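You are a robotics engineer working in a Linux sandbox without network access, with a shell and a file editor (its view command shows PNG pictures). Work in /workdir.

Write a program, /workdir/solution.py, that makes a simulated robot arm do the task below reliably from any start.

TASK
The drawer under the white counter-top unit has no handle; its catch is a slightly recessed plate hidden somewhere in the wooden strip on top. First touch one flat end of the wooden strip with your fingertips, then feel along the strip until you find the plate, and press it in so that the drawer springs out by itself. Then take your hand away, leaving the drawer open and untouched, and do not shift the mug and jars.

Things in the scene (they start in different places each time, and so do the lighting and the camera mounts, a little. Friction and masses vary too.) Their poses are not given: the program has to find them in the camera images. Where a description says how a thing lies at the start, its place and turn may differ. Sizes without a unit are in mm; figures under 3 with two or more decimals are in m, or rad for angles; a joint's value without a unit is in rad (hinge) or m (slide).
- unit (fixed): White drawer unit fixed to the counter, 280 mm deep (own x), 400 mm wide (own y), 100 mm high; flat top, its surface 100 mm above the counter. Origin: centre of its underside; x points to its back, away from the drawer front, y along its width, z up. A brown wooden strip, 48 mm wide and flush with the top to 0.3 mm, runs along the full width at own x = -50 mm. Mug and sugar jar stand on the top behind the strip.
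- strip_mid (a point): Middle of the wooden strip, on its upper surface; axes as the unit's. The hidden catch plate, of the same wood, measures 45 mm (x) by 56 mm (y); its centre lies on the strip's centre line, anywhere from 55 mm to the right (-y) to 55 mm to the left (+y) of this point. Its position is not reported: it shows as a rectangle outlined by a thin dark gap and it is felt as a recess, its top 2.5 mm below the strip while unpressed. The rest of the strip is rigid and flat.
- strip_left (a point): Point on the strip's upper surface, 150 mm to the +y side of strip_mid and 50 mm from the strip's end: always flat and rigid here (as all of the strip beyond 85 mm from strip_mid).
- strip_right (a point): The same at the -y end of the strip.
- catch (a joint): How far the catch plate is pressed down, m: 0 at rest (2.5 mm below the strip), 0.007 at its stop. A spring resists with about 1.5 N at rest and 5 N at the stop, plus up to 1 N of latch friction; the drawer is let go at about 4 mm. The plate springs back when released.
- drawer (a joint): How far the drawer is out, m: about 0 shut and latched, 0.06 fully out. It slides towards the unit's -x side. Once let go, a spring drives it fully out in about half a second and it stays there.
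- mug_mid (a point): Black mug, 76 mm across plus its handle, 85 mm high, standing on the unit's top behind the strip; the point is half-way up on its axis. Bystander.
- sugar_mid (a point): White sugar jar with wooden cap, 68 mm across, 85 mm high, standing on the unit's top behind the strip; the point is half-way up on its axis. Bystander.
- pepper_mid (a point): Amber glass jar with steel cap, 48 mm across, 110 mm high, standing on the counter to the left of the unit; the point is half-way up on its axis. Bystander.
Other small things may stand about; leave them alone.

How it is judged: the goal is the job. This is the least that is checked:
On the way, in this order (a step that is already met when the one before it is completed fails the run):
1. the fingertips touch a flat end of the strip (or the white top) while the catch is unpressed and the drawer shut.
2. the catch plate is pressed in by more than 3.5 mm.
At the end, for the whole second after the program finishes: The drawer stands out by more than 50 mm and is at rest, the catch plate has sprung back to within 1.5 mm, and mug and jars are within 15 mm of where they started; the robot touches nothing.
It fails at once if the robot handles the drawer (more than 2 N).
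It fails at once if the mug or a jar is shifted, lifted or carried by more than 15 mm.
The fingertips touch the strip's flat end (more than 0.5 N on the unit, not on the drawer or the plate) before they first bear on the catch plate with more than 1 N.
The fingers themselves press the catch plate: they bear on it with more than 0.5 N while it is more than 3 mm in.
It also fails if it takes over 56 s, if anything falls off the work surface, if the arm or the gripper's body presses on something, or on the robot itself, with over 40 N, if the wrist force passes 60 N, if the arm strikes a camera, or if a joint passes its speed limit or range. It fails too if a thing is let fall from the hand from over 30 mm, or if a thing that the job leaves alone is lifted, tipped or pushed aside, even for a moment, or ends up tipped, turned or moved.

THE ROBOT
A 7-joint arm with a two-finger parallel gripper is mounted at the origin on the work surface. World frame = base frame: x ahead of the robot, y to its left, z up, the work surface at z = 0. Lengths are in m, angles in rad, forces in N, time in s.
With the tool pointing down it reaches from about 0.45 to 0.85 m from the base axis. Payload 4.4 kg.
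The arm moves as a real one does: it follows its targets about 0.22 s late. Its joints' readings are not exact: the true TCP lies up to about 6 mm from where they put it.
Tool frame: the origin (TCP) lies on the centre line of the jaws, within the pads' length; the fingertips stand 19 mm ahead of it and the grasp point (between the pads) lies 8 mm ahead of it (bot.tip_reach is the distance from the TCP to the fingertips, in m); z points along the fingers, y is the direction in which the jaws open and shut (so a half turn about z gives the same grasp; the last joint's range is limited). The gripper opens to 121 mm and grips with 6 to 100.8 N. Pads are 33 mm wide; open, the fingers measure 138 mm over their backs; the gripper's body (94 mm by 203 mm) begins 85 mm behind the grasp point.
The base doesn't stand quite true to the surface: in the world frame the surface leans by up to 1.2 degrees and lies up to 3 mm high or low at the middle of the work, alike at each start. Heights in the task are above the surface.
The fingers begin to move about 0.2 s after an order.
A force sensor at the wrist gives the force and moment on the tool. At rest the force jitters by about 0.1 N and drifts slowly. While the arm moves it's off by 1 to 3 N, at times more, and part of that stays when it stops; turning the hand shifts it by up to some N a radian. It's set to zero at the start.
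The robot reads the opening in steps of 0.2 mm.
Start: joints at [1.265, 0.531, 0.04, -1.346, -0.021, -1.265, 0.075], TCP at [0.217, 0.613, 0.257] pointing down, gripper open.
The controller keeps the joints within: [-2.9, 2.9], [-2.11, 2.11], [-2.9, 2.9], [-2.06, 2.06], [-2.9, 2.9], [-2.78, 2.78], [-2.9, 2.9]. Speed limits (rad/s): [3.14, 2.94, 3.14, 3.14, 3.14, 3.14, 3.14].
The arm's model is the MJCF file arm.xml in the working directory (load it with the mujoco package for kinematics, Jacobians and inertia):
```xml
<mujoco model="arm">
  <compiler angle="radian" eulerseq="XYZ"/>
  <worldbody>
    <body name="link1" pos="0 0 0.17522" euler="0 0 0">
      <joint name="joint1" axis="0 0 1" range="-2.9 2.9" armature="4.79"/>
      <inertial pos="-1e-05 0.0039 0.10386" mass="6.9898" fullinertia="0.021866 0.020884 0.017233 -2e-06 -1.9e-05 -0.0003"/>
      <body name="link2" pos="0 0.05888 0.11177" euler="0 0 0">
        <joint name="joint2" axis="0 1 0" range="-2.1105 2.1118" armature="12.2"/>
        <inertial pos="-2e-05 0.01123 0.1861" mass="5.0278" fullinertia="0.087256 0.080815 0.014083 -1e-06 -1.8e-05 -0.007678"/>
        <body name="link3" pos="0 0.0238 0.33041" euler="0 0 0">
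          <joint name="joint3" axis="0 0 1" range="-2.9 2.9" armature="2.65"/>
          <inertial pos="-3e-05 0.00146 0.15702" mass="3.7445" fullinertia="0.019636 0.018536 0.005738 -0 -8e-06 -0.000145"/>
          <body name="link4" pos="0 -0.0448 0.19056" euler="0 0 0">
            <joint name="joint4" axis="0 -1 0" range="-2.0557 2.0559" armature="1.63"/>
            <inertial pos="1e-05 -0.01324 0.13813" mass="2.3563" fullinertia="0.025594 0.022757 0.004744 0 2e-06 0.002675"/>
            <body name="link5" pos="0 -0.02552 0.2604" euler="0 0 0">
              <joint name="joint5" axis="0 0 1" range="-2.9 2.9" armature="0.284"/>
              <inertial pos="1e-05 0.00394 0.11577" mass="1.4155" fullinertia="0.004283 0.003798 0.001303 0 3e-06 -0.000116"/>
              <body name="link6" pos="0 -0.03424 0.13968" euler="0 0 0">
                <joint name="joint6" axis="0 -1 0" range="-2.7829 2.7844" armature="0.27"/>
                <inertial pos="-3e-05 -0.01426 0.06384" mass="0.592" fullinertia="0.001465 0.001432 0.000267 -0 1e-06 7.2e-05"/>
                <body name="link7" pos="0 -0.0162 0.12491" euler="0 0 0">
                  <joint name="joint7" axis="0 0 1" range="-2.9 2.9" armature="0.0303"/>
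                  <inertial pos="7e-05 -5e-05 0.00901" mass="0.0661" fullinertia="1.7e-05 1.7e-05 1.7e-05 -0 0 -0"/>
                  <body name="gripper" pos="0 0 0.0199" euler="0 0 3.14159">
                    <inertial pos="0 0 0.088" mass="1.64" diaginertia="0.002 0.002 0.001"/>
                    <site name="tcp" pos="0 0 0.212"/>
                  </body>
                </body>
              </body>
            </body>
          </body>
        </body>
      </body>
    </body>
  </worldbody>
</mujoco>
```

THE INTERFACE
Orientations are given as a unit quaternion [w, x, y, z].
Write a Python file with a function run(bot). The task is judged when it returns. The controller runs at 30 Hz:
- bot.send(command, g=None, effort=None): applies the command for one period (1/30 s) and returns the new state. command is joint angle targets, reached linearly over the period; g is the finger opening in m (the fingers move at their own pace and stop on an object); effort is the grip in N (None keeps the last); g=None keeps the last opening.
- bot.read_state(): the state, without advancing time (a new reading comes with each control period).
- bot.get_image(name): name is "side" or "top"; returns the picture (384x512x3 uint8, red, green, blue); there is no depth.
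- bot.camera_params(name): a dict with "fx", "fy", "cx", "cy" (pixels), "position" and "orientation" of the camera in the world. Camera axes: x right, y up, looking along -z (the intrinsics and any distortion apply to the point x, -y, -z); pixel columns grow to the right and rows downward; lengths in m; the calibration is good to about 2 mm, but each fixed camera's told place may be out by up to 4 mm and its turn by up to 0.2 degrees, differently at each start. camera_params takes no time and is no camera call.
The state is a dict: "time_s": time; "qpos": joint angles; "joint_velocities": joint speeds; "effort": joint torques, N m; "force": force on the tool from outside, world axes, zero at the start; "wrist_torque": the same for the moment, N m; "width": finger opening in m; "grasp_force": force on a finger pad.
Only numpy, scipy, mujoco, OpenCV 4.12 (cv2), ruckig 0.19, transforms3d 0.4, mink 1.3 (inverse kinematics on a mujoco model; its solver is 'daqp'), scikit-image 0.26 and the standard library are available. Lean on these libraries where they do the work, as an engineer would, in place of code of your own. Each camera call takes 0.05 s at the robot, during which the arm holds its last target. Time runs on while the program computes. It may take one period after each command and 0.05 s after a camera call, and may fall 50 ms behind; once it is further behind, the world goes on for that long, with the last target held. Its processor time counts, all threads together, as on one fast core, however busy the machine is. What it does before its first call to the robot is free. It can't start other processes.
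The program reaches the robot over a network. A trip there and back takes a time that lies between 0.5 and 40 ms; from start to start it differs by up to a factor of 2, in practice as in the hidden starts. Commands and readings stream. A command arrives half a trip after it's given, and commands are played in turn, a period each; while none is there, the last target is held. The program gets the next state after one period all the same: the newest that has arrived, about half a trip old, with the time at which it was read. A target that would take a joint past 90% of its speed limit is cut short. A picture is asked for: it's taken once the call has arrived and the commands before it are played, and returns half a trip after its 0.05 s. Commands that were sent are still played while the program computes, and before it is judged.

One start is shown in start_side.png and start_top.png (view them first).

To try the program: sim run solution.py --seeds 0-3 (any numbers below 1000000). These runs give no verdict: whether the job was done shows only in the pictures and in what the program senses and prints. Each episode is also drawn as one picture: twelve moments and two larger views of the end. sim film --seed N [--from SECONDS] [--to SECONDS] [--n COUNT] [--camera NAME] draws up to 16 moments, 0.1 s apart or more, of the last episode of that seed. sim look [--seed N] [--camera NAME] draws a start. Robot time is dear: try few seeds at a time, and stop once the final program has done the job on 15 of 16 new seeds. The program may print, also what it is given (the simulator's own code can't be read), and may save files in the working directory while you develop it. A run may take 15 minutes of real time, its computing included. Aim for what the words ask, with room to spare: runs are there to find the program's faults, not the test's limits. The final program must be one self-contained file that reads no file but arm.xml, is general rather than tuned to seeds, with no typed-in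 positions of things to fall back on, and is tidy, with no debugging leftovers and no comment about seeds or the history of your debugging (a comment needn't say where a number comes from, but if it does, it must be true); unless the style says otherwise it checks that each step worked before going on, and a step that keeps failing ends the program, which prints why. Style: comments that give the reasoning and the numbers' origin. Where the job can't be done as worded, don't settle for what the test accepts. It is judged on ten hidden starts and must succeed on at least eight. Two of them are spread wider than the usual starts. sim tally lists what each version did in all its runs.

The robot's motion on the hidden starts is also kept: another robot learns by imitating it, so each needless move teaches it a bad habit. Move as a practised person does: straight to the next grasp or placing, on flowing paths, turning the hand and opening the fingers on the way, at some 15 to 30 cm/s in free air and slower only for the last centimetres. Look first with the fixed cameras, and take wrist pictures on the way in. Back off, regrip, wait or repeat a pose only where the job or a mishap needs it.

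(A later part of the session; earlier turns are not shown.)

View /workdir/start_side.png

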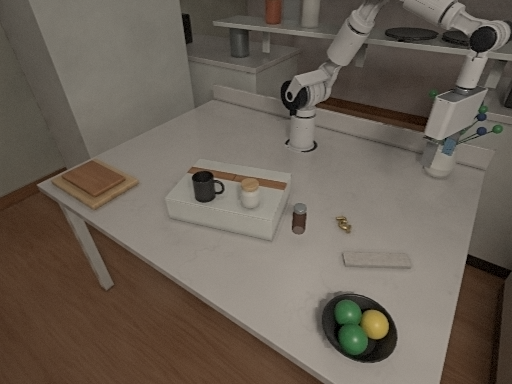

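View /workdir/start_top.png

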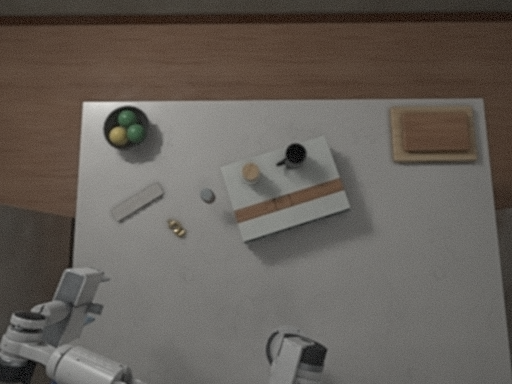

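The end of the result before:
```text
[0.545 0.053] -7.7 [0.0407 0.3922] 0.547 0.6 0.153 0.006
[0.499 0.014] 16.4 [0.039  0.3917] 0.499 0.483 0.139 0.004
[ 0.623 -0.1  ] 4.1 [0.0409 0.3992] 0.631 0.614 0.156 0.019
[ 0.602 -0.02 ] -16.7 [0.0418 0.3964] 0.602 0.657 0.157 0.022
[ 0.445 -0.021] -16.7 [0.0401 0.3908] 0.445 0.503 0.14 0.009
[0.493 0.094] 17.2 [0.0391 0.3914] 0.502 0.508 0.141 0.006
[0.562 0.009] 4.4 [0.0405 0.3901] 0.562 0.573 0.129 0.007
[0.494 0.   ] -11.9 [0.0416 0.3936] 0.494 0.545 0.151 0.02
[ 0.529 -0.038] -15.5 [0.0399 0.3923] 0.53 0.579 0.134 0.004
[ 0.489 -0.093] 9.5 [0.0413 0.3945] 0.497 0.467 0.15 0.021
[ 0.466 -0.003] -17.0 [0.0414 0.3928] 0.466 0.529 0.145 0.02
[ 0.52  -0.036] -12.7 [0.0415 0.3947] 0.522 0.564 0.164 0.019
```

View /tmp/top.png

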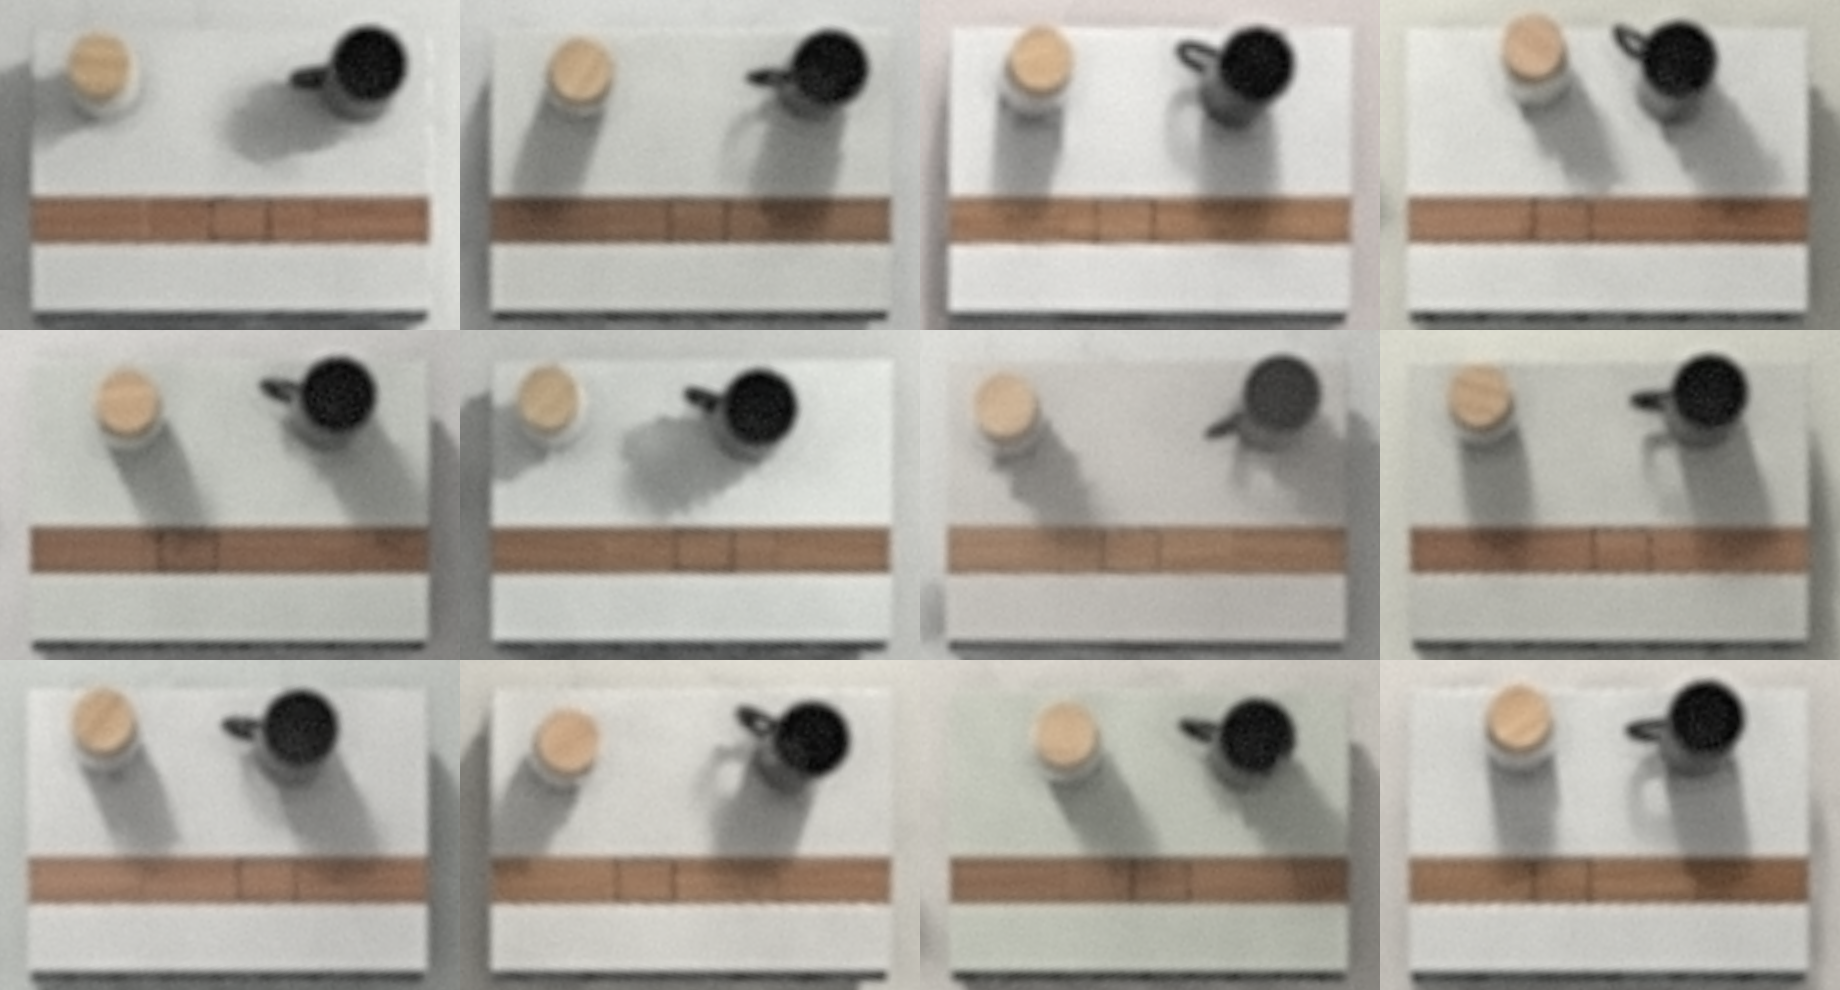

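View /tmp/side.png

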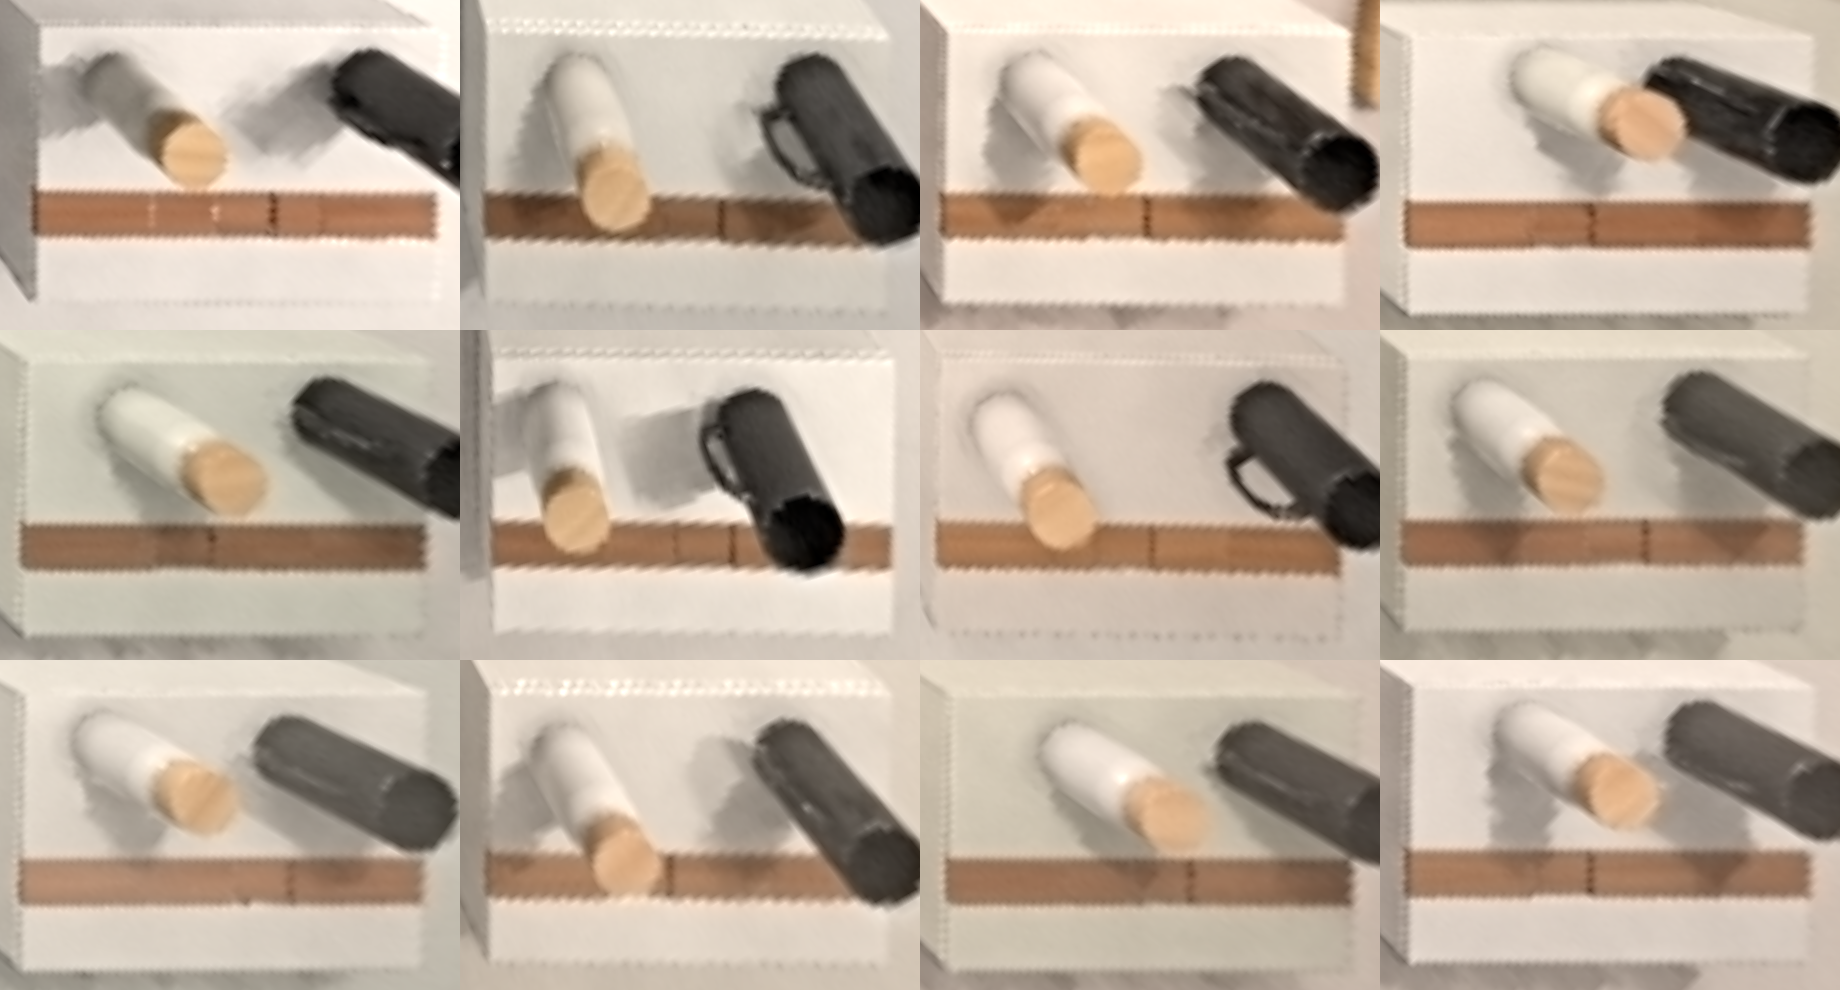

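```bash
cd /workdir; cat > reach.py <<'E'
import mujoco,numpy as np
from scipy.optimize import minimize
m=mujoco.MjModel.from_xml_path('arm.xml');d=mujoco.MjData(m)
def fk(q):
    d.qpos[:]=q;mujoco.mj_kinematics(m,d);R=d.site_xmat[0].reshape(3,3).copy();return d.site_xpos[0]+.019*R[:,2],R
q0=np.array([1.265, 0.531, 0.04, -1.346, -0.021, -1.265, 0.075]);print(*fk(q0),sep='\n')
for q3 in np.arange(-1.5,1.51,.25):
    def full(x): return np.array([x[0],x[1],q3,-2.02,x[2],x[3],0])
    from scipy.optimize import least_squares
    def r(x):
        p,R=fk(full(x));return [p[1],p[2]-.09,R[0,2],R[1,2]]
    s=least_squares(r,[-q3,.3,0,-.8]);print(round(q3,2),fk(full(s.x))[0].round(3),full(s.x).round(2),round(s.cost,8))
E
python reach.py
```

```text
[0.21679961 0.61265502 0.23853503]
[[ 3.33462644e-01  9.42763289e-01 -2.16494623e-04]
 [ 9.42763313e-01 -3.33462637e-01  6.57447802e-05]
 [-1.02111026e-05 -2.26026616e-04 -9.99999974e-01]]
-1.5 [ 0.365 -0.     0.09 ] [ 0.8   1.16 -1.5  -2.02  1.23 -1.34  0.  ] 0.0
-1.25 [ 0.371 -0.     0.09 ] [ 0.82  0.9  -1.25 -2.02  1.02 -1.06  0.  ] 0.0
-1.0 [ 0.383 -0.     0.09 ] [ 0.76  0.7  -1.   -2.02  0.79 -0.87  0.  ] 0.0
-0.75 [0.401 0.    0.09 ] [ 0.64  0.56 -0.75 -2.02  0.55 -0.77  0.  ] 0.0
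-0.5 [0.423 0.    0.09 ] [ 0.47  0.48 -0.5  -2.02  0.34 -0.72  0.  ] 0.0
-0.25 [0.446 0.    0.09 ] [ 0.28  0.43 -0.25 -2.02  0.16 -0.71  0.  ] 0.0
0.0 [ 0.469 -0.     0.09 ] [ 0.08  0.4   0.   -2.02 -0.   -0.72  0.  ] 0.0
0.25 [ 0.492 -0.     0.09 ] [-0.11  0.4   0.25 -2.02 -0.14 -0.74  0.  ] 0.0
0.5 [ 0.514 -0.     0.09 ] [-0.3   0.41  0.5  -2.02 -0.28 -0.78  0.  ] 0.0
0.75 [ 0.535 -0.     0.09 ] [-0.48  0.45  0.75 -2.02 -0.41 -0.83  0.  ] 0.0
1.0 [0.552 0.    0.09 ] [-0.65  0.51  1.   -2.02 -0.55 -0.91  0.  ] 0.0
1.25 [0.567 0.    0.09 ] [-0.79  0.62  1.25 -2.02 -0.7  -1.03  0.  ] 0.0
1.5 [ 0.578 -0.     0.09 ] [-0.9   0.78  1.5  -2.02 -0.85 -1.21  0.  ] 0.0
```

```bash
cd /workdir; cat > exp1.py <<'E'
import numpy as np, pickle, time, cv2, mujoco, mink
from transforms3d.quaternions import quat2mat
DT=1/30
def proj(c,P):
    p=(P-c['position'])@quat2mat(c['orientation'])
    return np.stack([c['cx']+c['fx']*p[...,0]/-p[...,2],c['cy']+c['fy']*p[...,1]/p[...,2]],-1)
def samp(im,c,P):
    uv=proj(c,P).astype(np.float32); return cv2.remap(im,uv[...,0],uv[...,1],cv2.INTER_LINEAR)
def run(bot):
    m=mujoco.MjModel.from_xml_path('arm.xml');cfg=mink.Configuration(m);d=mujoco.MjData(m)
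    task=mink.FrameTask('tcp','site',1.,.3);post=mink.PostureTask(m,np.array([0,0,.1,0,0,0,0]))
    def fk(q):
        d.qpos[:]=q;mujoco.mj_kinematics(m,d);R=d.site_xmat[0].reshape(3,3).copy();return d.site_xpos[0]+.019*R[:,2],R
    def ik(p,R,q3,n=3):
        task.set_target(mink.SE3.from_rotation_and_translation(mink.SO3.from_matrix(R),p-.019*R[:,2]));post.set_target(np.full(7,q3))
        for _ in range(n): cfg.integrate_inplace(mink.solve_ik(cfg,[task,post],1,'daqp',1e-6),1)
        return cfg.q.copy()
    im=np.mean([bot.get_image('top') for _ in range(3)],0).astype(np.float32);c=bot.camera_params('top')
    X,Y=np.meshgrid(np.arange(.2,1.,.003),np.arange(-.6,.6,.003),indexing='ij')
    o=samp(im,c,np.stack([X,Y,0*X+.1],-1));w=(o[...,0]-o[...,2])/(o.sum(-1)+1)
    n,l,s,_=cv2.connectedComponentsWithStats((w>.09).astype(np.uint8))
    for i in range(1,n):
        if s[i,4]<500: continue
        p=np.c_[X[l==i],Y[l==i]];e,v=np.linalg.eigh(np.cov(p.T));sz=np.sqrt(12*e)
        if abs(sz[1]-.4)<.05 and abs(sz[0]-.048)<.02:
            mid=np.r_[p.mean(0),.1];ey=np.r_[v[:,1]*np.sign(v[1,1]),0];ex=np.array([ey[1],-ey[0],0])
    ez=np.array([0,0,1.]);a=np.radians(5)
    tz=-ez*np.cos(a)+ex*np.sin(a);ty=np.cross(tz,ey);R=np.c_[ey,ty,tz]
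    q0=bot.read_state()['qpos'];cfg.update(q0);p0,R0=fk(q0)
    log=[];pics={}
    def step(p,R,q3,ph):
        q=ik(p,R,q3);s=bot.send(q,g=0.);log.append(dict(s,cmd=p.copy(),qc=q,p=fk(s['qpos'])[0],ph=ph));return s
    from scipy.spatial.transform import Rotation as Ro,Slerp
    sl=Slerp([0,1],Ro.from_matrix([R0,R]));p=mid+.15*ey+.02*ez;q3=-.4
    for k in range(1,91):
        t=k/90;u=t**3*(10-15*t+6*t*t);pp=p0+(p-p0)*u;pp[2]=p0[2]+(p[2]-p0[2])*u**3
        step(pp,sl(u).as_matrix(),q0[2]+(q3-q0[2])*u,0)
    for k in range(20): s=step(p,R,q3,1)
    f0=s['force']
    for k in range(200):
        p=p-ez*.006*DT;s=step(p,R,q3,2)
        if s['force'][2]-f0[2]>2.5:break
    for k in range(20): s=step(p,R,q3,3)
    for k in range(45):
        p=p+ez*np.clip((s['force'][2]-f0[2]-4)*.0005,-.005,.005)*DT;s=step(p,R,q3,4)
    pics['a']=[bot.get_image(n) for n in('top','side')]
    while (p-mid)@ey>-.07:
        p=p+ez*np.clip((s['force'][2]-f0[2]-4)*.0005,-.005,.005)*DT-ey*.03*DT;s=step(p,R,q3,5)
        if abs((s['force']-f0)@ey)>10:break
    for k in range(15): s=step(p,R,q3,6)
    pics['b']=[bot.get_image(n) for n in('top','side')]
    for k in range(30): p=p+ez*.002;s=step(p,R,q3,7)
    for k in range(15): s=step(p,R,q3,8)
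    pics['c']=[bot.get_image(n) for n in('top','side')]
    pickle.dump(dict(log=log,mid=mid,ex=ex,ey=ey,pics=pics),open('data/e1.pkl','wb'))
E
sim run exp1.py --seeds 0; python -c "import matplotlib; print(matplotlib.__version__)"
```

```text
seed 0: ran (16.71 s)
  peaks (forces smoothed over 0.04 s; joint_speed as a share of its limit): {'wrist_N': 21.62, 'joint_speed': 0.27}
seed 0 drawn, picture: /workdir/pics/film_13_0.png
1 run
Traceback (most recent call last):
  File "<string>", line 1, in <module>
    import matplotlib; print(matplotlib.__version__)
    ^^^^^^^^^^^^^^^^^
ModuleNotFoundError: No module named 'matplotlib'
```

View /workdir/pics/film_13_0.png

```bash
cd /workdir; cat > show.py <<'E'
import pickle,numpy as np,sys
d=pickle.load(open('data/e1.pkl','rb'));B=np.c_[d['ex'],d['ey'],[0,0,1]]
np.set_printoptions(precision=2,suppress=True,linewidth=200,formatter={'float':lambda x:'%7.2f'%x})
for i,s in enumerate(d['log']):
    if i%(6 if s['ph']==0 else 2)==0: print(s['ph'],'%.2f'%s['time_s'],(s['cmd']-d['mid'])@B*1e3,(s['p']-d['mid'])@B*1e3,s['force']@B,'%.4f'%s['width'])
E
python show.py
```

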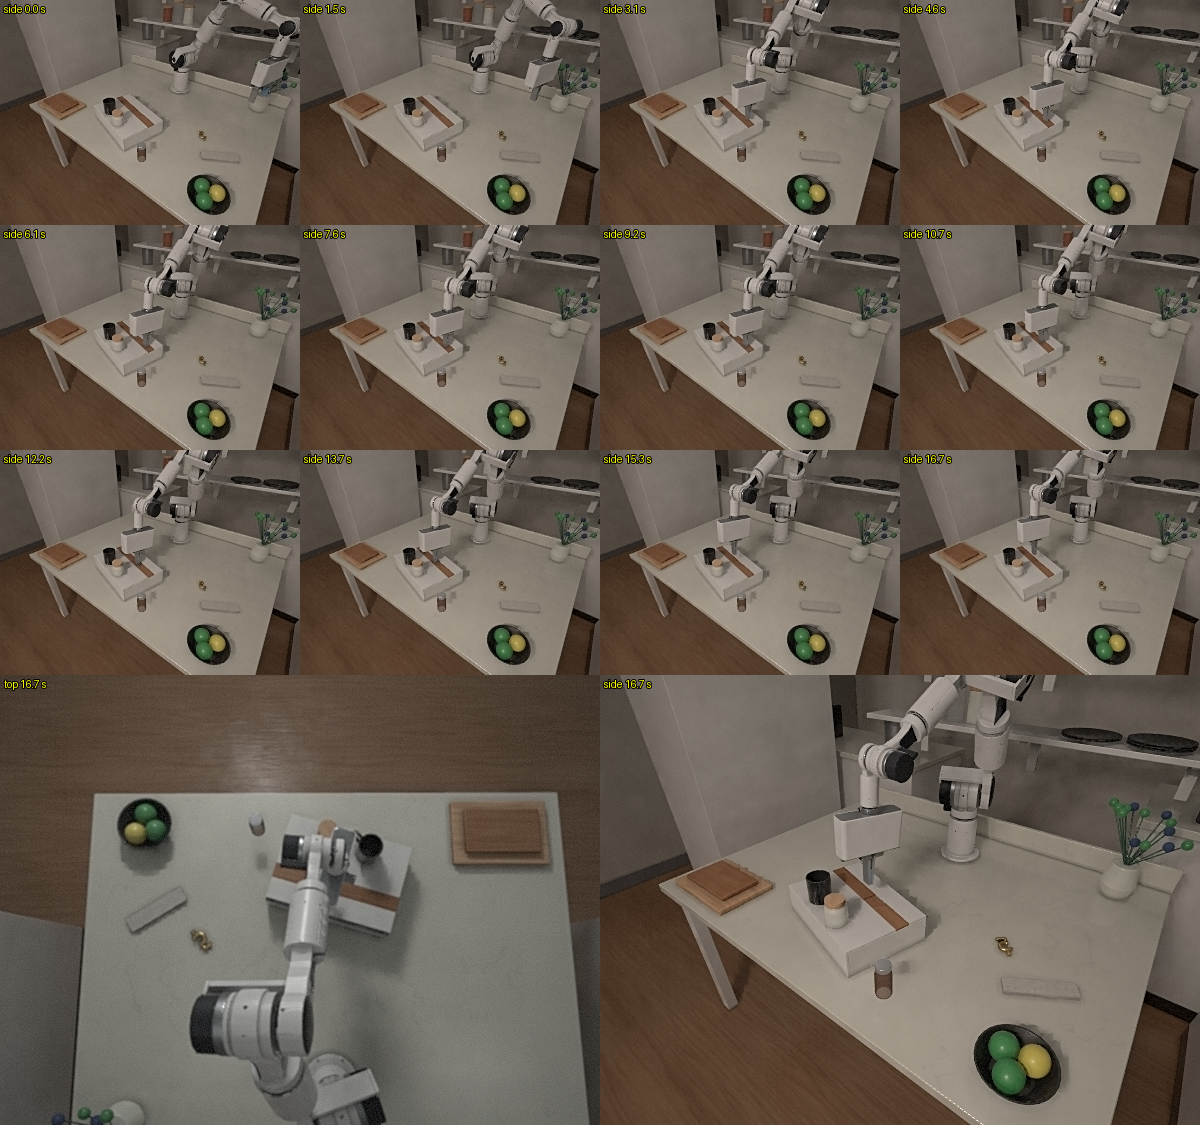

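```text
0 0.28 [-550.64  494.73  137.76] [-550.65  494.73  137.77] [   0.01    0.03    0.02] 0.1211
0 0.47 [-548.35  493.30  137.76] [-550.65  494.73  137.76] [   0.03   -0.06   -0.12] 0.1211
0 0.68 [-537.44  486.47  137.76] [-549.62  493.45  137.12] [  -0.77    0.30    0.00] 0.0952
0 0.88 [-513.86  471.70  137.73] [-539.87  487.62  137.35] [  -0.69    0.37   -0.20] 0.0622
0 1.07 [-476.34  448.21  137.48] [-518.38  474.59  137.66] [  -1.04    0.81    0.02] 0.0293
0 1.27 [-425.87  416.62  136.39] [-483.62  453.28  137.66] [  -1.07    0.28    0.11] 0.0018
0 1.48 [-365.19  378.62  133.27] [-436.07  424.02  136.96] [  -0.76    0.56    0.07] 0.0005
0 1.68 [-298.24  336.71  126.42] [-377.75  388.03  134.47] [  -0.66   -0.10    0.08] 0.0005
0 1.88 [-229.68  293.79  114.44] [-312.43  347.49  128.65] [  -0.06    0.19   -0.17] 0.0005
0 2.08 [-164.33  252.88   97.10] [-244.55  305.19  118.70] [  -0.20   -0.02    0.01] 0.0005
0 2.27 [-106.66  216.77   76.03] [-179.57  262.94  101.93] [   0.28    0.46    0.41] 0.0005
0 2.48 [ -60.28  187.74   54.59] [-120.62  225.40   81.80] [  -0.27   -0.04   -0.19] 0.0005
0 2.67 [ -27.39  167.15   36.71] [ -71.98  194.05   60.48] [   0.41    0.13   -0.47] 0.0005
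0 2.88 [  -8.30  155.20   25.25] [ -36.17  170.73   41.71] [   0.65   -0.49   -0.43] 0.0005
0 3.08 [  -0.87  150.54   20.56] [ -13.83  156.60   28.70] [   0.45    0.16   -0.18] 0.0005
1 3.27 [  -0.00  150.00   20.00] [  -3.57  151.65   22.26] [   0.10    0.01    0.00] 0.0005
1 3.34 [  -0.00  150.00   20.00] [  -2.15  151.09   21.37] [  -0.03   -0.19   -0.31] 0.0005
1 3.41 [  -0.00  150.00   20.00] [  -1.33  150.84   20.91] [  -0.43   -0.21   -0.12] 0.0005
1 3.48 [  -0.00  150.00   20.00] [  -0.86  150.76   20.70] [  -0.38    0.09   -0.01] 0.0005
1 3.54 [  -0.00  150.00   20.00] [  -0.60  150.71   20.58] [  -0.45    0.11   -0.10] 0.0005
1 3.61 [  -0.00  150.00   20.00] [  -0.43  150.64   20.48] [  -0.62    0.15   -0.22] 0.0005
1 3.67 [  -0.00  150.00   20.00] [  -0.32  150.53   20.38] [  -0.57    0.20   -0.15] 0.0005
1 3.74 [  -0.00  150.00   20.00] [  -0.23  150.41   20.27] [  -0.56   -0.00   -0.13] 0.0005
1 3.81 [  -0.00  150.00   20.00] [  -0.17  150.31   20.19] [  -0.50    0.02   -0.36] 0.0005
1 3.88 [  -0.00  150.00   20.00] [  -0.12  150.21   20.13] [  -0.38    0.04   -0.16] 0.0005
2 3.94 [  -0.00  150.00   19.80] [  -0.08  150.15   20.09] [  -0.54    0.14   -0.27] 0.0005
2 4.01 [  -0.00  150.00   19.40] [  -0.05  150.07   20.05] [  -0.46    0.24   -0.14] 0.0005
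2 4.08 [  -0.00  150.00   19.00] [  -0.01  150.06   20.01] [  -0.53    0.12   -0.00] 0.0005
2 4.14 [  -0.00  150.00   18.60] [   0.08  150.09   19.90] [  -0.52   -0.07   -0.13] 0.0005
2 4.21 [  -0.00  150.00   18.20] [   0.20  150.16   19.70] [  -0.39    0.13   -0.09] 0.0005
2 4.28 [  -0.00  150.00   17.80] [   0.34  150.26   19.45] [  -0.24    0.17    0.06] 0.0005
2 4.34 [  -0.00  150.00   17.40] [   0.50  150.36   19.19] [  -0.39    0.07   -0.30] 0.0005
2 4.41 [  -0.00  150.00   17.00] [   0.60  150.44   18.86] [  -0.34    0.29   -0.19] 0.0005
2 4.47 [  -0.00  150.00   16.60] [   0.49  150.34   18.40] [  -0.25    0.34   -0.32] 0.0005
2 4.54 [  -0.00  150.00   16.20] [   0.34  150.24   17.89] [  -0.28    0.13   -0.12] 0.0005
2 4.61 [  -0.00  150.00   15.80] [   0.22  150.16   17.42] [  -0.36    0.10   -0.06] 0.0005
2 4.67 [  -0.00  150.00   15.40] [   0.16  150.11   16.97] [  -0.36    0.02   -0.15] 0.0005
2 4.74 [  -0.00  150.00   15.00] [   0.11  150.07   16.54] [  -0.32   -0.02    0.01] 0.0005
2 4.81 [  -0.00  150.00   14.60] [   0.07  150.04   16.11] [  -0.35   -0.12   -0.07] 0.0005
2 4.88 [  -0.00  150.00   14.20] [   0.06  150.04   15.71] [  -0.24   -0.09   -0.15] 0.0005
2 4.94 [  -0.00  150.00   13.80] [   0.04  150.02   15.30] [  -0.19    0.16    0.01] 0.0005
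2 5.01 [  -0.00  150.00   13.40] [   0.03  150.01   14.89] [  -0.21   -0.01   -0.18] 0.0005
2 5.08 [  -0.00  150.00   13.00] [   0.02  150.01   14.49] [  -0.16   -0.08   -0.20] 0.0005
2 5.14 [  -0.00  150.00   12.60] [   0.02  149.99   14.08] [  -0.41   -0.14   -0.37] 0.0005
2 5.21 [  -0.00  150.00   12.20] [   0.02  150.00   13.68] [  -0.28   -0.18   -0.06] 0.0005
2 5.28 [  -0.00  150.00   11.80] [   0.01  150.00   13.28] [  -0.27   -0.21    0.00] 0.0005
2 5.34 [  -0.00  150.00   11.40] [   0.01  150.00   12.87] [  -0.23   -0.03    0.02] 0.0005
2 5.41 [  -0.00  150.00   11.00] [   0.02  149.98   12.48] [  -0.35    0.15   -0.11] 0.0005
2 5.47 [  -0.00  150.00   10.60] [   0.01  149.99   12.08] [  -0.26   -0.05    0.05] 0.0005
2 5.54 [  -0.00  150.00   10.20] [   0.01  149.99   11.68] [  -0.11   -0.10   -0.06] 0.0005
2 5.61 [  -0.00  150.00    9.80] [   0.00  149.99   11.27] [  -0.20    0.11    0.11] 0.0005
2 5.67 [  -0.00  150.00    9.40] [   0.01  150.00   10.88] [  -0.00    0.04    0.10] 0.0005
2 5.74 [  -0.00  150.00    9.00] [  -0.00  150.00   10.47] [   0.05   -0.01    0.16] 0.0005
2 5.81 [  -0.00  150.00    8.60] [   0.01  150.00   10.08] [  -0.13    0.24   -0.07] 0.0005
2 5.88 [  -0.00  150.00    8.20] [  -0.00  150.01    9.67] [  -0.05   -0.02    0.05] 0.0005
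2 5.94 [  -0.00  150.00    7.80] [   0.00  149.99    9.27] [  -0.01    0.07   -0.06] 0.0005
2 6.01 [  -0.00  150.00    7.40] [   0.00  150.00    8.87] [  -0.16    0.18   -0.00] 0.0005
2 6.08 [  -0.00  150.00    7.00] [   0.00  150.00    8.48] [  -0.19    0.17    0.01] 0.0005
2 6.14 [  -0.00  150.00    6.60] [   0.00  150.01    8.08] [  -0.21    0.16   -0.11] 0.0005
2 6.21 [  -0.00  150.00    6.20] [   0.00  150.00    7.67] [  -0.14    0.05   -0.14] 0.0005
2 6.28 [  -0.00  150.00    5.80] [  -0.00  150.00    7.27] [  -0.13    0.10   -0.18] 0.0005
2 6.34 [  -0.00  150.00    5.40] [  -0.00  150.00    6.87] [  -0.05    0.18   -0.15] 0.0005
2 6.41 [  -0.00  150.00    5.00] [  -0.01  150.00    6.47] [  -0.03    0.21   -0.07] 0.0005
2 6.47 [  -0.00  150.00    4.60] [   0.00  150.01    6.07] [  -0.25    0.32    0.14] 0.0005
3 6.54 [  -0.00  150.00    4.40] [   0.03  149.99    5.89] [  -1.79    0.47    6.31] 0.0005
3 6.61 [  -0.00  150.00    4.40] [   0.04  150.00    5.87] [  -2.85    0.24    7.61] 0.0005
3 6.67 [  -0.00  150.00    4.40] [   0.05  150.00    5.84] [  -3.86    0.24   10.62] 0.0005
3 6.74 [  -0.00  150.00    4.40] [   0.05  149.99    5.83] [  -4.32    0.29   11.46] 0.0005
3 6.81 [  -0.00  150.00    4.40] [   0.05  149.99    5.82] [  -4.43    0.12   11.97] 0.0005
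3 6.88 [  -0.00  150.00    4.40] [   0.05  149.99    5.82] [  -4.71    0.09   12.31] 0.0005
3 6.94 [  -0.00  150.00    4.40] [   0.04  150.00    5.81] [  -4.80    0.23   12.47] 0.0005
3 7.01 [  -0.00  150.00    4.40] [   0.05  150.00    5.81] [  -4.77    0.13   12.68] 0.0005
3 7.08 [  -0.00  150.00    4.40] [   0.05  150.00    5.82] [  -4.83    0.22   12.66] 0.0005
3 7.14 [  -0.00  150.00    4.40] [   0.05  149.99    5.82] [  -4.80    0.18   12.75] 0.0005
4 7.21 [  -0.00  150.00    4.55] [   0.05  150.00    5.81] [  -4.95    0.13   12.71] 0.0005
4 7.28 [  -0.00  150.00    4.84] [   0.05  150.00    5.81] [  -4.84    0.25   12.61] 0.0005
4 7.34 [  -0.00  150.00    5.14] [   0.06  149.99    5.82] [  -4.85    0.15   12.68] 0.0005
4 7.41 [  -0.00  150.00    5.44] [   0.05  149.99    5.81] [  -4.96    0.10   12.74] 0.0005
4 7.47 [  -0.00  150.00    5.74] [   0.05  149.99    5.82] [  -4.83    0.23   12.62] 0.0005
4 7.54 [  -0.00  150.00    6.03] [   0.05  150.00    5.81] [  -4.88    0.46   12.79] 0.0005
4 7.61 [  -0.00  150.00    6.33] [   0.04  150.00    5.81] [  -4.85    0.23   12.73] 0.0005
4 7.67 [  -0.00  150.00    6.63] [   0.05  149.99    5.82] [  -4.36    0.33   12.12] 0.0005
4 7.74 [  -0.00  150.00    6.88] [   0.04  150.00    5.86] [  -3.39    0.36    9.19] 0.0005
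4 7.81 [  -0.00  150.00    7.05] [   0.03  149.99    5.88] [  -2.41    0.38    7.03] 0.0005
4 7.88 [  -0.00  150.00    7.14] [   0.03  149.99    5.90] [  -1.67    0.67    5.04] 0.0005
4 7.94 [  -0.00  150.00    7.17] [   0.01  149.98    5.93] [  -1.09    1.08    3.60] 0.0005
4 8.01 [  -0.00  150.00    7.15] [   0.00  149.94    5.99] [  -0.29    1.74    1.55] 0.0005
4 8.07 [  -0.00  150.00    7.06] [  -0.10  149.58    6.06] [   0.06    0.57    0.09] 0.0005
4 8.14 [  -0.00  150.00    6.93] [  -0.26  149.36    6.17] [  -0.13    0.25    0.10] 0.0005
4 8.21 [  -0.00  150.00    6.81] [  -0.27  149.35    6.34] [  -0.23    0.30    0.14] 0.0005
4 8.28 [  -0.00  150.00    6.69] [  -0.13  149.44    6.55] [  -0.02    0.31   -0.03] 0.0005
4 8.34 [  -0.00  150.00    6.56] [  -0.03  149.52    6.68] [  -0.22    0.17    0.30] 0.0005
4 8.41 [  -0.00  150.00    6.44] [   0.01  149.55    6.71] [  -0.19    0.08    0.15] 0.0005
4 8.47 [  -0.00  150.00    6.32] [   0.01  149.55    6.73] [  -0.15    0.12    0.19] 0.0005
4 8.54 [  -0.00  150.00    6.20] [   0.02  149.55    6.73] [  -0.10    0.18    0.15] 0.0005
4 8.61 [  -0.00  150.00    6.08] [   0.01  149.55    6.73] [  -0.19    0.09    0.13] 0.0005
4 8.68 [  -0.00  150.00    5.95] [   0.02  149.55    6.73] [  -0.20    0.09    0.03] 0.0005
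5 8.92 [   0.00  148.00    5.83] [   0.15  149.92    6.65] [  -0.21    0.12    0.10] 0.0005
5 8.98 [   0.00  146.00    5.71] [   0.23  149.97    6.65] [  -0.34    0.10    0.23] 0.0005
5 9.05 [   0.00  144.00    5.59] [   0.50  149.78    6.59] [  -0.20    0.15    0.15] 0.0005
5 9.12 [   0.00  142.00    5.47] [   0.48  148.76    6.09] [  -0.20    0.05    0.12] 0.0005
5 9.18 [   0.00  140.00    5.47] [   0.47  148.46    5.90] [  -1.42    5.16    5.81] 0.0005
5 9.25 [   0.00  138.00    5.50] [   0.52  147.52    5.91] [  -0.41    5.11    4.75] 0.0005
5 9.32 [   0.00  136.00    5.54] [   0.50  145.63    5.90] [  -0.07    5.50    5.11] 0.0005
5 9.38 [   0.00  134.00    5.58] [   0.45  143.56    5.90] [   0.04    5.34    4.81] 0.0005
5 9.45 [   0.00  132.00    5.62] [   0.43  141.49    5.89] [  -0.23    5.13    4.87] 0.0005
5 9.52 [   0.00  130.00    5.66] [   0.38  139.44    5.88] [  -0.18    5.34    4.77] 0.0005
5 9.58 [   0.00  128.00    5.69] [   0.35  137.38    5.88] [  -0.11    5.11    4.88] 0.0005
5 9.65 [   0.00  126.00    5.73] [   0.30  135.30    5.87] [   0.17    4.85    5.12] 0.0005
5 9.72 [   0.00  124.00    5.77] [   0.26  133.23    5.87] [  -0.24    4.79    4.64] 0.0005
5 9.78 [   0.00  122.00    5.80] [   0.20  131.16    5.86] [  -0.05    4.88    4.76] 0.0005
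5 9.85 [   0.00  120.00    5.84] [   0.15  129.09    5.85] [   0.08    5.24    5.28] 0.0005
5 9.92 [   0.00  118.00    5.88] [   0.09  127.01    5.85] [  -0.11    5.15    4.96] 0.0005
5 9.98 [   0.00  116.00    5.93] [   0.03  124.93    5.83] [  -0.39    5.13    4.93] 0.0005
5 10.05 [   0.00  114.00    5.96] [  -0.02  122.79    5.83] [  -0.40    5.24    4.63] 0.0005
5 10.12 [   0.00  112.00    5.99] [  -0.07  120.62    5.83] [   0.22    5.36    4.79] 0.0005
5 10.18 [   0.00  110.00    6.02] [  -0.12  118.45    5.83] [  -0.07    5.38    4.72] 0.0005
5 10.25 [   0.00  108.00    6.06] [  -0.16  116.29    5.81] [  -0.45    5.02    4.90] 0.0005
5 10.32 [   0.00  106.00    6.09] [  -0.21  114.17    5.81] [  -0.01    4.66    4.73] 0.0005
5 10.38 [   0.00  104.00    6.12] [  -0.24  111.97    5.82] [  -0.27    4.54    4.15] 0.0005
5 10.45 [   0.00  102.00    6.13] [  -0.27  109.52    5.82] [  -0.38    4.44    3.61] 0.0005
5 10.52 [   0.00  100.00    6.13] [  -0.27  107.14    5.82] [  -0.26    3.72    3.34] 0.0005
5 10.58 [   0.00   98.00    6.11] [  -0.26  104.90    5.83] [  -0.23    3.22    3.18] 0.0005
5 10.65 [   0.00   96.00    6.09] [  -0.24  102.73    5.83] [   0.11    2.76    2.95] 0.0005
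5 10.72 [   0.00   94.00    6.06] [  -0.22  100.65    5.84] [  -0.10    2.42    2.89] 0.0005
5 10.78 [   0.00   92.00    6.02] [  -0.21   98.62    5.85] [  -0.49    1.91    2.21] 0.0005
5 10.85 [   0.00   90.00    5.97] [  -0.18   96.60    5.86] [  -0.36    1.84    1.74] 0.0005
5 10.92 [   0.00   88.00    5.90] [  -0.15   94.61    5.85] [   0.04    1.82    1.46] 0.0005
5 10.98 [   0.00   86.00    5.82] [  -0.10   92.61    5.87] [   0.01    1.67    1.24] 0.0005
5 11.05 [   0.00   84.00    5.74] [  -0.06   90.65    5.86] [   0.12    1.75    1.22] 0.0005
5 11.12 [   0.00   82.00    5.65] [   0.00   88.67    5.86] [  -0.48    1.16    1.07] 0.0005
5 11.18 [   0.00   80.00    5.56] [   0.06   86.77    5.86] [  -0.47    1.78    1.12] 0.0005
5 11.25 [   0.00   78.00    5.47] [   0.12   85.01    5.84] [  -0.39    2.08    1.78] 0.0005
5 11.32 [   0.00   76.00    5.40] [   0.17   83.20    5.82] [  -0.54    2.13    2.06] 0.0005
5 11.38 [   0.00   74.00    5.35] [   0.22   81.40    5.81] [  -0.56    2.77    2.59] 0.0005
5 11.45 [   0.00   72.00    5.31] [   0.26   79.56    5.78] [  -0.34    3.27    2.73] 0.0005
5 11.52 [   0.00   70.00    5.28] [   0.30   77.66    5.76] [  -0.32    3.70    3.20] 0.0005
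5 11.58 [   0.00   68.00    5.26] [   0.31   75.71    5.72] [  -0.24    4.07    3.60] 0.0005
5 11.65 [   0.00   66.00    5.26] [   0.30   73.66    5.65] [  -0.06    3.90    3.97] 0.0005
5 11.72 [   0.00   64.00    5.26] [   0.18   71.45    5.50] [   0.21    3.10    3.05] 0.0005
5 11.78 [   0.00   62.00    5.26] [   0.16   69.50    5.44] [   0.16    4.22    3.98] 0.0005
5 11.85 [   0.00   60.00    5.26] [   0.15   67.45    5.42] [  -0.12    3.75    3.81] 0.0005
5 11.92 [   0.00   58.00    5.25] [   0.12   65.36    5.39] [   0.46    3.89    3.71] 0.0005
5 11.98 [   0.00   56.00    5.24] [   0.04   63.22    5.31] [   0.34    3.04    2.85] 0.0005
5 12.05 [   0.00   54.00    5.18] [  -0.30   60.78    5.05] [  -0.10    0.05   -0.48] 0.0005
5 12.12 [   0.00   52.00    5.05] [  -0.74   58.31    4.67] [  -0.06    0.10   -0.07] 0.0005
5 12.18 [   0.00   50.00    4.92] [  -0.61   56.23    4.63] [  -0.08    0.23   -0.23] 0.0005
5 12.25 [   0.00   48.00    4.79] [  -0.33   54.34    4.75] [  -0.25    0.56   -0.03] 0.0005
5 12.32 [   0.00   46.00    4.66] [  -0.15   52.45    4.84] [  -0.22    0.49   -0.10] 0.0005
5 12.38 [   0.00   44.00    4.53] [  -0.04   50.58    4.86] [  -0.50    0.38    0.11] 0.0005
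5 12.45 [   0.00   42.00    4.41] [  -0.02   48.77    4.80] [  -0.53    0.20    0.08] 0.0005
5 12.52 [   0.00   40.00    4.29] [   0.01   46.91    4.73] [  -0.05    0.57   -0.22] 0.0005
5 12.58 [   0.00   38.00    4.16] [   0.00   45.00    4.61] [  -0.01    0.50   -0.12] 0.0005
5 12.65 [   0.00   36.00    4.04] [   0.03   43.08    4.51] [  -0.06    0.40    0.08] 0.0005
5 12.72 [   0.00   34.00    3.91] [   0.03   41.12    4.39] [  -0.21    0.17   -0.29] 0.0005
5 12.78 [   0.00   32.00    3.78] [   0.04   39.15    4.27] [  -0.26    0.44    0.10] 0.0005
5 12.85 [   0.00   30.00    3.65] [   0.03   37.15    4.16] [  -0.22    0.21    0.04] 0.0005
5 12.92 [   0.00   28.00    3.53] [   0.04   35.17    4.03] [  -0.10   -0.08   -0.07] 0.0005
5 12.98 [   0.00   26.00    3.42] [   0.11   34.72    3.96] [  -0.82    6.76    2.02] 0.0005
5 13.05 [   0.00   24.00    3.37] [   0.12   34.55    3.93] [  -1.16   10.24    3.29] 0.0005
6 13.12 [   0.00   24.00    3.37] [   0.13   34.40    3.92] [  -1.66   13.77    4.57] 0.0005
6 13.18 [   0.00   24.00    3.37] [   0.13   34.28    3.91] [  -2.02   16.87    5.42] 0.0005
6 13.25 [   0.00   24.00    3.37] [   0.16   34.09    3.99] [  -2.53   17.53    7.72] 0.0005
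6 13.32 [   0.00   24.00    3.37] [   0.18   33.86    4.12] [  -2.50   18.49    7.15] 0.0005
6 13.38 [   0.00   24.00    3.37] [   0.53   31.73    4.68] [  -5.64   11.66   17.14] 0.0005
6 13.45 [   0.00   24.00    3.37] [   0.53   31.36    4.84] [  -5.12   13.95   14.75] 0.0005
6 13.52 [   0.00   24.00    3.37] [   0.52   31.33    4.86] [  -4.89   14.16   14.78] 0.0005
7 13.75 [   0.00   24.00    5.37] [   0.53   31.34    4.86] [  -4.94   14.06   14.87] 0.0005
7 13.82 [   0.00   24.00    9.37] [   0.52   31.33    4.85] [  -4.68   14.13   14.86] 0.0005
7 13.88 [   0.00   24.00   13.37] [   0.53   31.24    5.00] [  -3.04   10.43    8.99] 0.0005
7 13.95 [   0.00   24.00   17.37] [   0.45   28.62    5.77] [  -0.74   -0.16   -0.30] 0.0005
7 14.02 [   0.00   24.00   21.37] [  -0.44   25.45    7.48] [  -0.44   -0.31   -0.53] 0.0005
7 14.08 [   0.00   24.00   25.37] [  -1.03   23.84   10.36] [  -0.60   -0.12   -0.03] 0.0005
7 14.15 [   0.00   24.00   29.37] [  -0.72   23.49   14.25] [  -0.45    0.49   -0.32] 0.0005
7 14.22 [   0.00   24.00   33.37] [  -0.29   23.56   18.46] [  -0.01    0.04   -0.16] 0.0005
7 14.28 [   0.00   24.00   37.37] [  -0.03   23.57   22.63] [  -0.11    0.06   -0.10] 0.0005
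7 14.35 [   0.00   24.00   41.37] [   0.10   23.52   26.70] [  -0.01    0.13   -0.19] 0.0005
7 14.42 [   0.00   24.00   45.37] [   0.17   23.45   30.70] [   0.10    0.07   -0.16] 0.0005
7 14.48 [   0.00   24.00   49.37] [   0.22   23.36   34.68] [  -0.23    0.11    0.05] 0.0005
7 14.55 [   0.00   24.00   53.37] [   0.25   23.29   38.66] [  -0.15   -0.02   -0.27] 0.0005
7 14.62 [   0.00   24.00   57.37] [   0.23   23.30   42.66] [  -0.08   -0.23   -0.21] 0.0005
7 14.68 [   0.00   24.00   61.37] [   0.20   23.44   46.67] [  -0.27    0.25   -0.32] 0.0005
8 14.75 [   0.00   24.00   63.37] [   0.16   23.61   50.66] [  -0.19   -0.11   -0.18] 0.0005
8 14.82 [   0.00   24.00   63.37] [   0.12   23.75   54.65] [  -0.36    0.12    0.15] 0.0005
8 14.88 [   0.00   24.00   63.37] [   0.19   23.91   58.34] [  -0.11   -0.35    0.03] 0.0005
8 14.95 [   0.00   24.00   63.37] [   0.30   24.05   60.87] [  -0.18    0.02    0.20] 0.0005
8 15.02 [   0.00   24.00   63.37] [   0.23   24.06   62.16] [  -0.32   -0.09   -0.08] 0.0005
8 15.08 [   0.00   24.00   63.37] [   0.07   24.01   62.65] [  -0.42    0.19    0.06] 0.0005
8 15.15 [   0.00   24.00   63.37] [  -0.06   23.95   62.81] [  -0.52   -0.02   -0.10] 0.0005
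8 15.22 [   0.00   24.00   63.37] [  -0.10   23.92   62.89] [  -0.24   -0.02   -0.14] 0.0005
```

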